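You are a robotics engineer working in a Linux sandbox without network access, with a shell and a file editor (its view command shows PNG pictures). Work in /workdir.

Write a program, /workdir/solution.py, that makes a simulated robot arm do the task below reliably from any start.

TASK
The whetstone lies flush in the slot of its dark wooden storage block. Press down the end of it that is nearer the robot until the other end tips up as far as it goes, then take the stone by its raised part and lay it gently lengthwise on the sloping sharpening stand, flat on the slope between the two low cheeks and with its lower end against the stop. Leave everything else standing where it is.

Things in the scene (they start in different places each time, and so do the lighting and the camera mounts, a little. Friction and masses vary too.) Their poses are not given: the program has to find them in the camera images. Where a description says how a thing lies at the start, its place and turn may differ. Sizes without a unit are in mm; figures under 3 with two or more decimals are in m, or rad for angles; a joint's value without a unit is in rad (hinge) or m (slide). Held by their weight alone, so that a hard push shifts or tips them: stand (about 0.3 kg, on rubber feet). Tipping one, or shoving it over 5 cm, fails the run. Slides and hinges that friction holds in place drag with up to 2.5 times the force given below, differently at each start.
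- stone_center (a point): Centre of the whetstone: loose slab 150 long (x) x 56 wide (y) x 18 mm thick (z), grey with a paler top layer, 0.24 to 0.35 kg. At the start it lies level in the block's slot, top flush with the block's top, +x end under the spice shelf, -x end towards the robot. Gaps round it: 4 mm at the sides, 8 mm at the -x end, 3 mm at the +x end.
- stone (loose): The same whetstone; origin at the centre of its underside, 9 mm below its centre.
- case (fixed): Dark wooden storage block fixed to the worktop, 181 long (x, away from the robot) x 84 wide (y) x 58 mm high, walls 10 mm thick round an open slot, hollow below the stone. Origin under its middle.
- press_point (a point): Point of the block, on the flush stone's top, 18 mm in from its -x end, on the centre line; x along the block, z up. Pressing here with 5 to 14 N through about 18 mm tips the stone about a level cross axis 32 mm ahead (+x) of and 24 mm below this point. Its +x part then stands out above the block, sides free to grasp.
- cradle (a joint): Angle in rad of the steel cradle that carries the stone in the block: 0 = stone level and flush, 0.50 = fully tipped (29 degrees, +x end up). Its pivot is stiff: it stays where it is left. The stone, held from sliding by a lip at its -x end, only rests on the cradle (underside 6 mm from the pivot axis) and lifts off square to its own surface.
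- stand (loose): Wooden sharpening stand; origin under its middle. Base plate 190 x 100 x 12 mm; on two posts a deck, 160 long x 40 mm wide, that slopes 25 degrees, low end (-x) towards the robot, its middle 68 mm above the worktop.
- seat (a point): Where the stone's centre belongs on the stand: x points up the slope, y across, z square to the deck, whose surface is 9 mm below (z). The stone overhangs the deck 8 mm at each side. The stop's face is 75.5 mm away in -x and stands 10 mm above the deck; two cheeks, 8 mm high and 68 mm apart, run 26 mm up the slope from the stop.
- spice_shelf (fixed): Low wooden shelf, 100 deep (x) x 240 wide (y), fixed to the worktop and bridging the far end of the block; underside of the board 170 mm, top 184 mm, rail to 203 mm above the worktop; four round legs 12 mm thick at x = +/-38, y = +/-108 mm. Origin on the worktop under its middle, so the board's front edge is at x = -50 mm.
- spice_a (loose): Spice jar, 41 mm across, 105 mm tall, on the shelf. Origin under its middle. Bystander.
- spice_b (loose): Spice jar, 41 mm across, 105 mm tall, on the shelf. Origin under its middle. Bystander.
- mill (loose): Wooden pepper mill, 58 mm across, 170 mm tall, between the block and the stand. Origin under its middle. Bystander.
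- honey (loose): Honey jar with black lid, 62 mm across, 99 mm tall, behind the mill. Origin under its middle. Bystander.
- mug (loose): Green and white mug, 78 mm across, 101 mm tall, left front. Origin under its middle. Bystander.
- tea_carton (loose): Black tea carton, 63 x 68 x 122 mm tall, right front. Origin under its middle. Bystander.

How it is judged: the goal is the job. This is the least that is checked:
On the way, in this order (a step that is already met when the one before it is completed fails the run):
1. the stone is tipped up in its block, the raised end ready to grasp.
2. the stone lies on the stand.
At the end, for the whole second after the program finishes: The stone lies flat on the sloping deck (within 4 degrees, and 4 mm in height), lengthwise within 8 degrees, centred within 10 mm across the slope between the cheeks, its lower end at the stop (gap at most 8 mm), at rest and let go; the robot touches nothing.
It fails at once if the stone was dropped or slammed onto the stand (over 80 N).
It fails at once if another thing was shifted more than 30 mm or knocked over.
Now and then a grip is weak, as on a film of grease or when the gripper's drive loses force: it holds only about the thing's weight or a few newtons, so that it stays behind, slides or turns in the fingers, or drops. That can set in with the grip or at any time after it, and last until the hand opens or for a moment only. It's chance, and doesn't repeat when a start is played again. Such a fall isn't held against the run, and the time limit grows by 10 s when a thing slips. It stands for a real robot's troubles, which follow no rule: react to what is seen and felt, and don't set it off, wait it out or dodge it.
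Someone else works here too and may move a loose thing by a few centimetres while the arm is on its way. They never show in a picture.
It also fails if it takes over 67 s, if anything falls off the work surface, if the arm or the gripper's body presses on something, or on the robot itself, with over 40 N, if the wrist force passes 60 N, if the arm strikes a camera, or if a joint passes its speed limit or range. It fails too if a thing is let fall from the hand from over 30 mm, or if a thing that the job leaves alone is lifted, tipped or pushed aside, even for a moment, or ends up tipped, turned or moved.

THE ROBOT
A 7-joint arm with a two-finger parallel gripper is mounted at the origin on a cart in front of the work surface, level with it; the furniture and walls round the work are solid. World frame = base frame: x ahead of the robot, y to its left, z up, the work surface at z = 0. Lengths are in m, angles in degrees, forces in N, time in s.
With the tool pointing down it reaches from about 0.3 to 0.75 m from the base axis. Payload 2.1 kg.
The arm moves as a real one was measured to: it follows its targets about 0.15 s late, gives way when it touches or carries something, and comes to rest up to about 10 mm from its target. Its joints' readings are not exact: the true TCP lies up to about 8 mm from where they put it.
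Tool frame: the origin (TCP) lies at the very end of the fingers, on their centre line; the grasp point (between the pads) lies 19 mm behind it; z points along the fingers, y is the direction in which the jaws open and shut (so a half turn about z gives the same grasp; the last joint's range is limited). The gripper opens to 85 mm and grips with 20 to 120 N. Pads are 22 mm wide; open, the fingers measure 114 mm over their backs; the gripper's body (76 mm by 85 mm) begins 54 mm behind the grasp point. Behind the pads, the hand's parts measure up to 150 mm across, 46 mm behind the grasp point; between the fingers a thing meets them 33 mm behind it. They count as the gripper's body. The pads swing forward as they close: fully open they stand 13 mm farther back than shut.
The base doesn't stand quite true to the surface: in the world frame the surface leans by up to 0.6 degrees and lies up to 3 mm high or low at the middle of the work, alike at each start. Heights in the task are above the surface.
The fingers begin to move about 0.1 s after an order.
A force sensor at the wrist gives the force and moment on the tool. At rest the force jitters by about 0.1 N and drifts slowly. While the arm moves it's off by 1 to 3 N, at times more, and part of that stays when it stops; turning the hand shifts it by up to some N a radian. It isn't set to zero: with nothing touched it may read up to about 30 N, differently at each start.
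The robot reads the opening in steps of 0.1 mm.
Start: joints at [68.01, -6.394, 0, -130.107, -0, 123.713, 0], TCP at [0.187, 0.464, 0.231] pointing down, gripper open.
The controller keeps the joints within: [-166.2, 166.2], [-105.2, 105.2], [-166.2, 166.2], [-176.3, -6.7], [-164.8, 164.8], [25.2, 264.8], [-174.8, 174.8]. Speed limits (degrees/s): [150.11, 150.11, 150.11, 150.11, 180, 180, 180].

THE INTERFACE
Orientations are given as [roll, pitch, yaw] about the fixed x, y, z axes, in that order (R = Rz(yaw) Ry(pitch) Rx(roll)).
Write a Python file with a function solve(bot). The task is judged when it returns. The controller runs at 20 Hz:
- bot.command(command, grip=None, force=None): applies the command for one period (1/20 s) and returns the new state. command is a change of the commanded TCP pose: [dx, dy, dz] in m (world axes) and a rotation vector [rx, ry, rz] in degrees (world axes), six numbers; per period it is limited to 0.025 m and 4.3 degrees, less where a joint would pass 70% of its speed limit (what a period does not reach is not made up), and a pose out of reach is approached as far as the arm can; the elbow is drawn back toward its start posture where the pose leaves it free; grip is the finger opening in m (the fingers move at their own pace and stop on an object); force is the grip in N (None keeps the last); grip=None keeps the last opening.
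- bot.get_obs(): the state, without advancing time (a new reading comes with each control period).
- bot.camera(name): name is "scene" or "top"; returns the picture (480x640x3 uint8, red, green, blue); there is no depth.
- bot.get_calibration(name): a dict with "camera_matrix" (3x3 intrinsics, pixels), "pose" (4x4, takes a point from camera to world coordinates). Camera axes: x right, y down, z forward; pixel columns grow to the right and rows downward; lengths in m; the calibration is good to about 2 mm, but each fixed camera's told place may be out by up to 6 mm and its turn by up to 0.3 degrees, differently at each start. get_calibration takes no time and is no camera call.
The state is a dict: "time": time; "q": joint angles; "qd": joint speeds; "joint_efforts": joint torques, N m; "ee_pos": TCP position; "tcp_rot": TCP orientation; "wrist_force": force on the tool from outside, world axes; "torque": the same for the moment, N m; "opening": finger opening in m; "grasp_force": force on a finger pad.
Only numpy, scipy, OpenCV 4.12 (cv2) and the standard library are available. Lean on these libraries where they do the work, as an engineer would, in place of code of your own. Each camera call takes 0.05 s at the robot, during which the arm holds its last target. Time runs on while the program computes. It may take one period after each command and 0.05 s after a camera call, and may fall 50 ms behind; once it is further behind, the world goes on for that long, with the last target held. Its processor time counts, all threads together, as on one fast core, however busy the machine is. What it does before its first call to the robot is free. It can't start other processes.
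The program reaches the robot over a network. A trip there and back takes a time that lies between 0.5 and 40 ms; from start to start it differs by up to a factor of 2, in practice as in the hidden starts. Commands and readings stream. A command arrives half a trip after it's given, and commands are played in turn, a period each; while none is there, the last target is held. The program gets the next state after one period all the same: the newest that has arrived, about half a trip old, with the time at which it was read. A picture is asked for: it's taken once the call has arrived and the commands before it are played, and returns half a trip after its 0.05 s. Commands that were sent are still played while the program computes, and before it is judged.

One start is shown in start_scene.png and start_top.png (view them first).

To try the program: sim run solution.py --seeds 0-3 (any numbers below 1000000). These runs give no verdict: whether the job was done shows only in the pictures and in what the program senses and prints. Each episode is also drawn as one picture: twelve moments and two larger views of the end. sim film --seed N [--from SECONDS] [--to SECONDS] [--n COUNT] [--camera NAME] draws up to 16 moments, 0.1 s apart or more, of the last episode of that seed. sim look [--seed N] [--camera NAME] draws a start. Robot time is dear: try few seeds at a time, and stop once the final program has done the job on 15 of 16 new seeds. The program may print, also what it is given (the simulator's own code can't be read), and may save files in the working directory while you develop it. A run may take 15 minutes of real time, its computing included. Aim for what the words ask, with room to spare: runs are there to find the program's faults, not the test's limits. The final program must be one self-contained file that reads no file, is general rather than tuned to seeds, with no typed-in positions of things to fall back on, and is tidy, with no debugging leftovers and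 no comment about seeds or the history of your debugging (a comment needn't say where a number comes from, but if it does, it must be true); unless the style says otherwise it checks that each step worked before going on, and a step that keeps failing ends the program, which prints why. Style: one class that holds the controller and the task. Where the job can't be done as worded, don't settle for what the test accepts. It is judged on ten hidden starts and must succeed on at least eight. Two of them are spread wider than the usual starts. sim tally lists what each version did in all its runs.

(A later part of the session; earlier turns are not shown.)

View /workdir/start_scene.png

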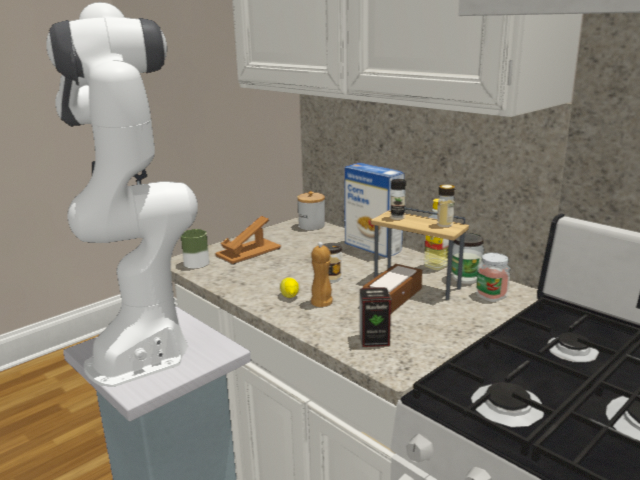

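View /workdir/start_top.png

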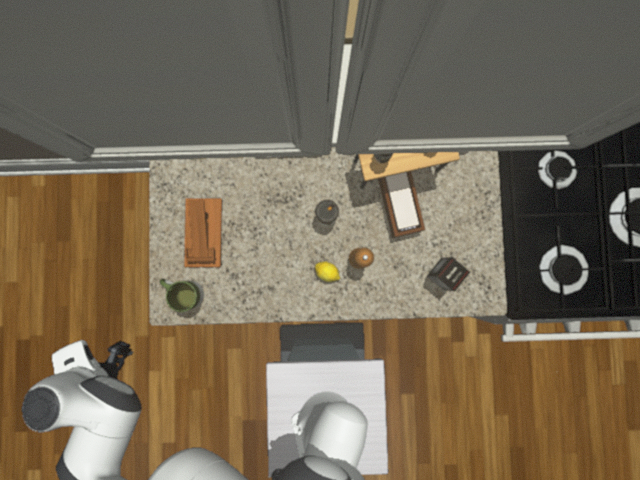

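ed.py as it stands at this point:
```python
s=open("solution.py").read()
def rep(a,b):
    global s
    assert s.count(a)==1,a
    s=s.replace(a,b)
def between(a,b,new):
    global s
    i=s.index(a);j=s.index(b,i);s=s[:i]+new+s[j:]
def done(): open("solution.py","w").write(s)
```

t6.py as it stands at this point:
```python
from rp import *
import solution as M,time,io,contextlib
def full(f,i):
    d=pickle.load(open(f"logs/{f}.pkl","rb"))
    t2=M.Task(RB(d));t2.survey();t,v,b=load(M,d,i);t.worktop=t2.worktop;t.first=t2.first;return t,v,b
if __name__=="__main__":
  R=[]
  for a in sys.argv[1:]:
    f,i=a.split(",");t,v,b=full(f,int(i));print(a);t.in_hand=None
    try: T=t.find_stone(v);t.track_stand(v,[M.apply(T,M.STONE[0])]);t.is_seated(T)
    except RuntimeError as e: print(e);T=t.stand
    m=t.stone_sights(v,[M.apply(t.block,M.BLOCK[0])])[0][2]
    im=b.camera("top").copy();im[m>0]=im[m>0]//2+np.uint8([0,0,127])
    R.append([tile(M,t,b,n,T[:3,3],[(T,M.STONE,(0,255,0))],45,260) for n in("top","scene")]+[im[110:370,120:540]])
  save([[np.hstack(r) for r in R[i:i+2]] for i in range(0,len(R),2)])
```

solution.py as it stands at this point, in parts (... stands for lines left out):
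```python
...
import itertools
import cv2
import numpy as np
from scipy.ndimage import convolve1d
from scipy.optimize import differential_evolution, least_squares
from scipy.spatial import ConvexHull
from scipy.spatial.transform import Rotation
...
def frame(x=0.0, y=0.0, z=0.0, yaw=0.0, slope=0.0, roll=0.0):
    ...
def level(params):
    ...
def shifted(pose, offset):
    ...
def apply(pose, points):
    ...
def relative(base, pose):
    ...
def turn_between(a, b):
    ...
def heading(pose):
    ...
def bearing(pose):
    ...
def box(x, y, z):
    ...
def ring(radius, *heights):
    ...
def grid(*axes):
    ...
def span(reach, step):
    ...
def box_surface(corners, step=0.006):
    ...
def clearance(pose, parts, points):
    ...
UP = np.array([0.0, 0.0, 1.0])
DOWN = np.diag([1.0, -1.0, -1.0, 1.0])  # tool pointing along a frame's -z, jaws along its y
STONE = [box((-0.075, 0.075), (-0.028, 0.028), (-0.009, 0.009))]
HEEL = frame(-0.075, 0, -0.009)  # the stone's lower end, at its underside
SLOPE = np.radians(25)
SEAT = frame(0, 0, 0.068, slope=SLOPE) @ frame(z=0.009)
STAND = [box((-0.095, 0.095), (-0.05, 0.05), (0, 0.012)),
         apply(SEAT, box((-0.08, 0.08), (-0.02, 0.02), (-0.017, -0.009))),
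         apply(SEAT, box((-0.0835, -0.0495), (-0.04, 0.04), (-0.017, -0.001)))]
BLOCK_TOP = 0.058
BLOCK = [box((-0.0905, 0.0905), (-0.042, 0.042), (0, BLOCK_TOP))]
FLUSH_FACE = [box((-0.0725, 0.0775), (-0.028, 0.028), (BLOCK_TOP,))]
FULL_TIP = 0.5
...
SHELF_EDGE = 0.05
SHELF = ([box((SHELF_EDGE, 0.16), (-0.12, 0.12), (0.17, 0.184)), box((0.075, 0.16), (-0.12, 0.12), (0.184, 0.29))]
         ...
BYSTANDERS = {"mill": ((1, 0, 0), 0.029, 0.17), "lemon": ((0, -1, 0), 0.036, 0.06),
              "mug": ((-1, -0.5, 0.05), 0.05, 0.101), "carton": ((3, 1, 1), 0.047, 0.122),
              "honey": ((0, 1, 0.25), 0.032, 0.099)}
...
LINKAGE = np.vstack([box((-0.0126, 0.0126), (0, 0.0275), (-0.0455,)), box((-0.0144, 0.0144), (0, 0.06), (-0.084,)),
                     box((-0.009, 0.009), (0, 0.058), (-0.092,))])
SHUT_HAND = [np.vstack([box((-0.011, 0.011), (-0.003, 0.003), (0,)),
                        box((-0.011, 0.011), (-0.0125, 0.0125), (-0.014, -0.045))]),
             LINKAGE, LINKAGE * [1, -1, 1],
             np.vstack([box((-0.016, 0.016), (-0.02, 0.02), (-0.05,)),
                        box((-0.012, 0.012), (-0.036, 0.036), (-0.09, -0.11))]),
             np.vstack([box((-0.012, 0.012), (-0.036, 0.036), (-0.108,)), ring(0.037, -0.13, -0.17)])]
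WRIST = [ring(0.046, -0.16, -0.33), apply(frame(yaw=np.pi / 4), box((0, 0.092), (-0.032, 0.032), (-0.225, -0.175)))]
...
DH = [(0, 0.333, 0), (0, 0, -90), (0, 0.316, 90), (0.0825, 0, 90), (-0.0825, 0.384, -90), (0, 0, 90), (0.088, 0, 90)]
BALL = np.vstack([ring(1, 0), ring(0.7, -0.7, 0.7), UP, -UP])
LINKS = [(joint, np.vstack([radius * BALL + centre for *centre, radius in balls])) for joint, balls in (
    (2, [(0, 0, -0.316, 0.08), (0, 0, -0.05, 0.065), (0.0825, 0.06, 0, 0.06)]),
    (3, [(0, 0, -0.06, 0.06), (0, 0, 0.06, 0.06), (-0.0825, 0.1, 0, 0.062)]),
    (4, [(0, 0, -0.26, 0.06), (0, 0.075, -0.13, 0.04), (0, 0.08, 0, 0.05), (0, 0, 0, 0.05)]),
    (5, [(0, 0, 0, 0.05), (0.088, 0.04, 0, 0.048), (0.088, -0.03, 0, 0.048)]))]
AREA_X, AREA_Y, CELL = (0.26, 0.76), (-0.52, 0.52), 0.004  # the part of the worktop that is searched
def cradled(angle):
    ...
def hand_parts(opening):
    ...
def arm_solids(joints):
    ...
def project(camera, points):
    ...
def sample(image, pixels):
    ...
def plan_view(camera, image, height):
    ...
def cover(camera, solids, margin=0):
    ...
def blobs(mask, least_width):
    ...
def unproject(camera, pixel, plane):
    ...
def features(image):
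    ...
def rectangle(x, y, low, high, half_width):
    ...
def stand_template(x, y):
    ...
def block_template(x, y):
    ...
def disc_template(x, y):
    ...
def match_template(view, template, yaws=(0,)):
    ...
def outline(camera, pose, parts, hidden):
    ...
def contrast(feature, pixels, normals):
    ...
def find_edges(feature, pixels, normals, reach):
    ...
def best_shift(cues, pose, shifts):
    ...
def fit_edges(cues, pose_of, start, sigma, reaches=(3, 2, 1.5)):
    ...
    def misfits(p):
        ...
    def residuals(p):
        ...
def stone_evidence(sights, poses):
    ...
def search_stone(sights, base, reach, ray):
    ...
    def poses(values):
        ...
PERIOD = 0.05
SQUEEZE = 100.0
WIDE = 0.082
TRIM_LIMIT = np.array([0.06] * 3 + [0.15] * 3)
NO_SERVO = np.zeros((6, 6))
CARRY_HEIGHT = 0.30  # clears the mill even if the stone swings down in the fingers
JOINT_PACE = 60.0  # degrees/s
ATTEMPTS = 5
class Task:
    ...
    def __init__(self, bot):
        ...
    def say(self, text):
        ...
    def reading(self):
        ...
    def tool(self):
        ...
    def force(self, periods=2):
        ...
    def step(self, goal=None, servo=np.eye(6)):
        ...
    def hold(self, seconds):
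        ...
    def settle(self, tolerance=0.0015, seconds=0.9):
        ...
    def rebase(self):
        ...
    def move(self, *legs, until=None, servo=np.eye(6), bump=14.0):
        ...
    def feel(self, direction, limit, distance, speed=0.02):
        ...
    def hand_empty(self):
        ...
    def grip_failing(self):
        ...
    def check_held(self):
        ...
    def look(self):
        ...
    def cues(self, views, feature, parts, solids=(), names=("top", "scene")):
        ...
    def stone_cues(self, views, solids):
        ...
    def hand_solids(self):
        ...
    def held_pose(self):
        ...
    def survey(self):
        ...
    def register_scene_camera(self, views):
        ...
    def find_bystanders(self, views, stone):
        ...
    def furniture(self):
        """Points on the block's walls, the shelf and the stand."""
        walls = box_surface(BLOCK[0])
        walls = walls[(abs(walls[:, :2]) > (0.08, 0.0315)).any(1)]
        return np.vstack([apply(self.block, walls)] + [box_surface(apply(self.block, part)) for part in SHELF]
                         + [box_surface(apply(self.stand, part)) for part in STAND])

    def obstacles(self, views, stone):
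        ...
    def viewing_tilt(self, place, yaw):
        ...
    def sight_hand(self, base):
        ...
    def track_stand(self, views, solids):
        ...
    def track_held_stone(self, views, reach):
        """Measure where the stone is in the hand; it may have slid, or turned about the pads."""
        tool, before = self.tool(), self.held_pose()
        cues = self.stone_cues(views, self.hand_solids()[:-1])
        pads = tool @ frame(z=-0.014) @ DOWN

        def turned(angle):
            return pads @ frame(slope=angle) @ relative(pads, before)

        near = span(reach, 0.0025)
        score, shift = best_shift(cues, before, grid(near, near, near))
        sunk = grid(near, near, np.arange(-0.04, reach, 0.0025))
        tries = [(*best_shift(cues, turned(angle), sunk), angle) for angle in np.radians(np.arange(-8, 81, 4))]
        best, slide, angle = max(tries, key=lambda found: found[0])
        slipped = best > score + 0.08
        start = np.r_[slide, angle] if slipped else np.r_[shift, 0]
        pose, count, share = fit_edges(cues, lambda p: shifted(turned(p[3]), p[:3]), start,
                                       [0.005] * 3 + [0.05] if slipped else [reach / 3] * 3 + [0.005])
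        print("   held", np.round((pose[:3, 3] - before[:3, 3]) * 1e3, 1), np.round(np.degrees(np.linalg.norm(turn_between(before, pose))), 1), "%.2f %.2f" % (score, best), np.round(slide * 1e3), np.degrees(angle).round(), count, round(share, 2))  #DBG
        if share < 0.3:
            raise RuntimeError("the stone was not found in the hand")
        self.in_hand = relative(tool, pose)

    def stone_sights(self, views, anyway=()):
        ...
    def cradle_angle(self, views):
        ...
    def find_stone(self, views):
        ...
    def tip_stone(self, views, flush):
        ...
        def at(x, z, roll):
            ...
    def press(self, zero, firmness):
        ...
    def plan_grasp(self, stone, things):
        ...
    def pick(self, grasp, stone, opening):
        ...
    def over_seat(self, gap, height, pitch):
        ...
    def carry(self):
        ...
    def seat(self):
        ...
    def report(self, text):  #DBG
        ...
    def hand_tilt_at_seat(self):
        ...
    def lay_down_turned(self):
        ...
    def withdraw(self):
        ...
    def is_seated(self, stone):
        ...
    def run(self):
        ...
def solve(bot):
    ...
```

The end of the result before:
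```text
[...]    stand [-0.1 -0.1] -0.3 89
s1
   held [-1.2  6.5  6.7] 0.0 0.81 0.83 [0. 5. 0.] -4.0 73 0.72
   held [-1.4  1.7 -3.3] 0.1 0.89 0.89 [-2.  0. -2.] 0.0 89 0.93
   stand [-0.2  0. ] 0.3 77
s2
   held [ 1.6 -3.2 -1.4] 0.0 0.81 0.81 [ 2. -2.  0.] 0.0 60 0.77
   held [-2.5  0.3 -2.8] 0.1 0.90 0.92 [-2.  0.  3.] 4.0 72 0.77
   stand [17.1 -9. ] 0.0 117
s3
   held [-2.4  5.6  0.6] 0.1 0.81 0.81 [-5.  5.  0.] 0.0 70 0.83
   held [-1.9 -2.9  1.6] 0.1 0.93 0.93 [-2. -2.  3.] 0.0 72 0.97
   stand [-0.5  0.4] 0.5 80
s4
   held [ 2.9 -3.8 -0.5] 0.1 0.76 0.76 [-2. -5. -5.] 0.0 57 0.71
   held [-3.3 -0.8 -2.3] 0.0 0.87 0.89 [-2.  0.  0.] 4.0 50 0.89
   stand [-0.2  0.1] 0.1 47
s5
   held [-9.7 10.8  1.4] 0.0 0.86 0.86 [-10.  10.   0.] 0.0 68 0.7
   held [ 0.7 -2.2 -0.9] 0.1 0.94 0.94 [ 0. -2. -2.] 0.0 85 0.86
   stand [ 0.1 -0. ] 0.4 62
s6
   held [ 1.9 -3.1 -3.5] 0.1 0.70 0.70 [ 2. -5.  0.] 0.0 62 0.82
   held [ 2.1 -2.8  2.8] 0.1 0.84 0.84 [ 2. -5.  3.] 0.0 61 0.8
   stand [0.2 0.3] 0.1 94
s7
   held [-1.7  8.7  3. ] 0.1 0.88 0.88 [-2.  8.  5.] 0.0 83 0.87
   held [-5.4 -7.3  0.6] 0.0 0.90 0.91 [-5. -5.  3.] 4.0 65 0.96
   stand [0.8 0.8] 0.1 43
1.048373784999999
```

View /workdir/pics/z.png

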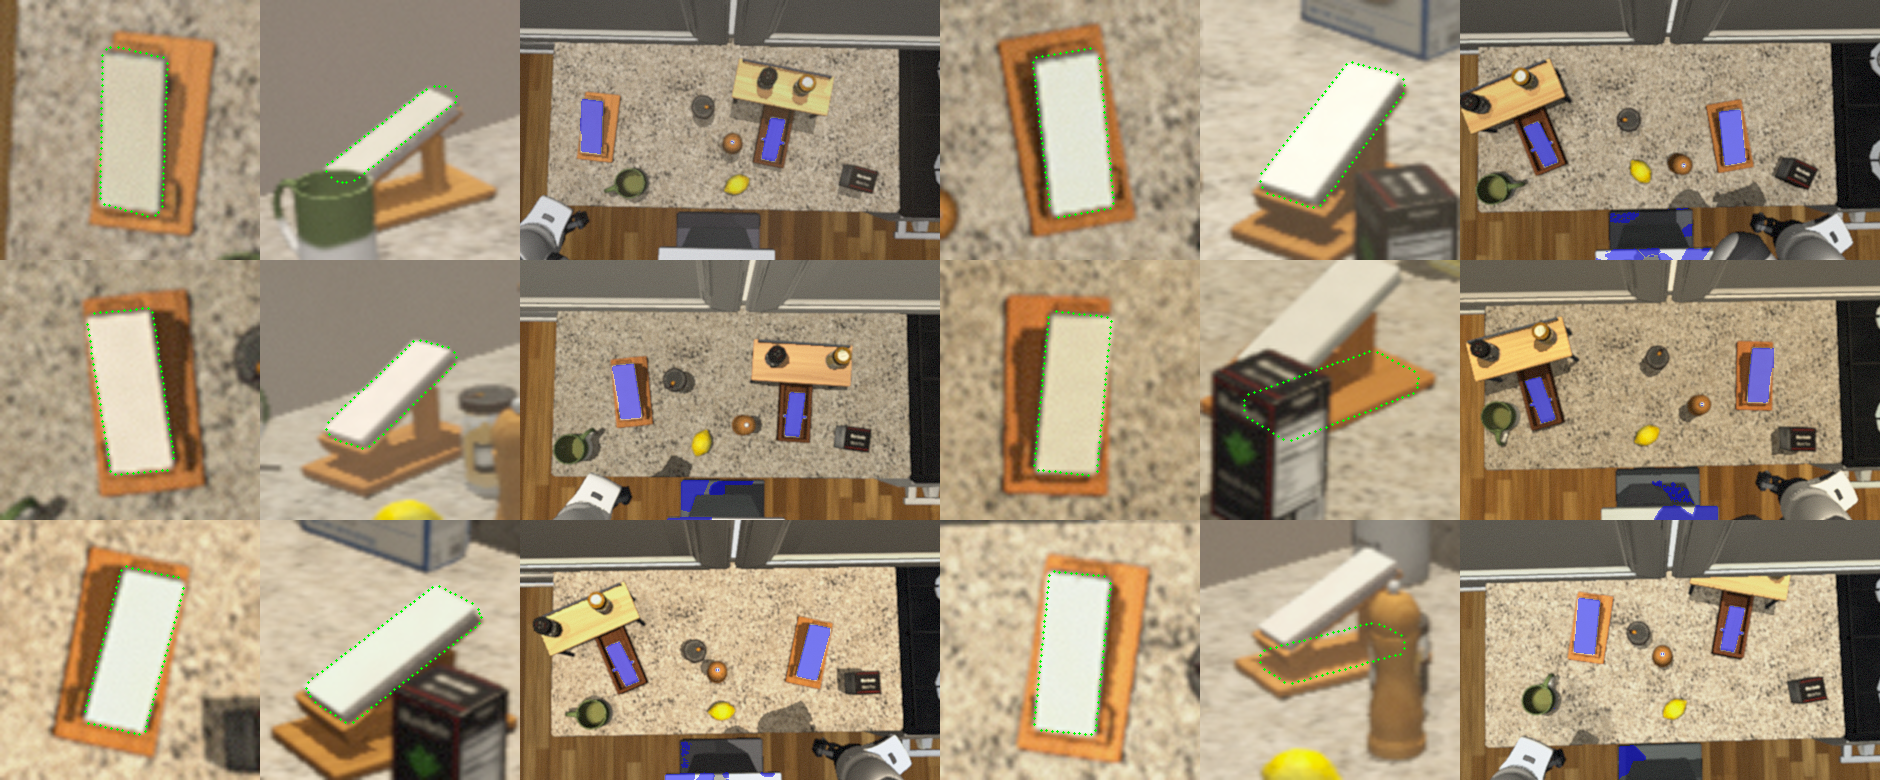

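```bash
cd /workdir; python3 - <<'E'
from ed import *
rep('''        return np.vstack([apply(self.block, walls)] + [box_surface(apply(self.block, part)) for part in SHELF]
                         + [box_surface(apply(self.stand, part)) for part in STAND])
''','''        stand = np.vstack([box_surface(part) for part in STAND])
        x, y, z = apply(np.linalg.inv(SEAT), stand).T
        stand = stand[(x < -0.075) | (abs(y) > 0.033) | (z < -0.008)]  # open between the cheeks
        shelf = [box_surface(part) for part in SHELF]
        return np.vstack([apply(self.block, np.vstack([walls] + shelf)), apply(self.stand, stand)])
''')
rep("sunk = grid(near, near, np.arange(-0.04, reach, 0.0025))","sunk = grid(span(reach, 0.004), span(reach, 0.004), np.arange(-0.04, reach, 0.003))")
done()
E
cat > t8.py <<'E'
from t6 import *
R=[]
for f in sys.argv[1:]:
    t,v,b=full(f,3);t.track_held_stone(v,.0175);ih=t.in_hand;T=t.held_pose()
    r=[tile(M,t,b,n,M.apply(T,[.02,0,0]),[(T,M.STONE,(0,255,0))],40) for n in("top","scene")]
    t,v,b=full(f,4);t.in_hand=ih;T0=t.held_pose();t.track_held_stone(v,.005);T=t.held_pose()
    r+=[tile(M,t,b,n,M.apply(T,[.02,0,0]),[(T,M.STONE,(0,255,0)),(T0,M.STONE,(255,0,0)),(t.stand,M.STAND,(0,255,255))],40) for n in("top","scene")]
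    R.append(r)
save(R)
E
python3 t8.py s7 s5 s6
```

View /workdir/pics/z.png

```text
   held [-1.7  8.7  3. ] 0.1 0.88 0.86 [-4.  8.  2.] 0.0 83 0.87
   held [-5.4 -7.3  0.6] 0.0 0.90 0.90 [-4. -4. -1.] 0.0 65 0.96
   held [-9.7 10.8  1.4] 0.0 0.86 0.85 [-8. 12. -1.] 0.0 68 0.7
   held [ 0.7 -2.2 -0.9] 0.1 0.94 0.94 [ 0. -4. -1.] 0.0 85 0.86
   held [ 1.9 -3.1 -3.5] 0.1 0.70 0.68 [ 0. -8. -1.] 0.0 62 0.82
   held [ 2.1 -2.8  2.8] 0.1 0.84 0.83 [ 0. -4.  2.] 0.0 61 0.8
```

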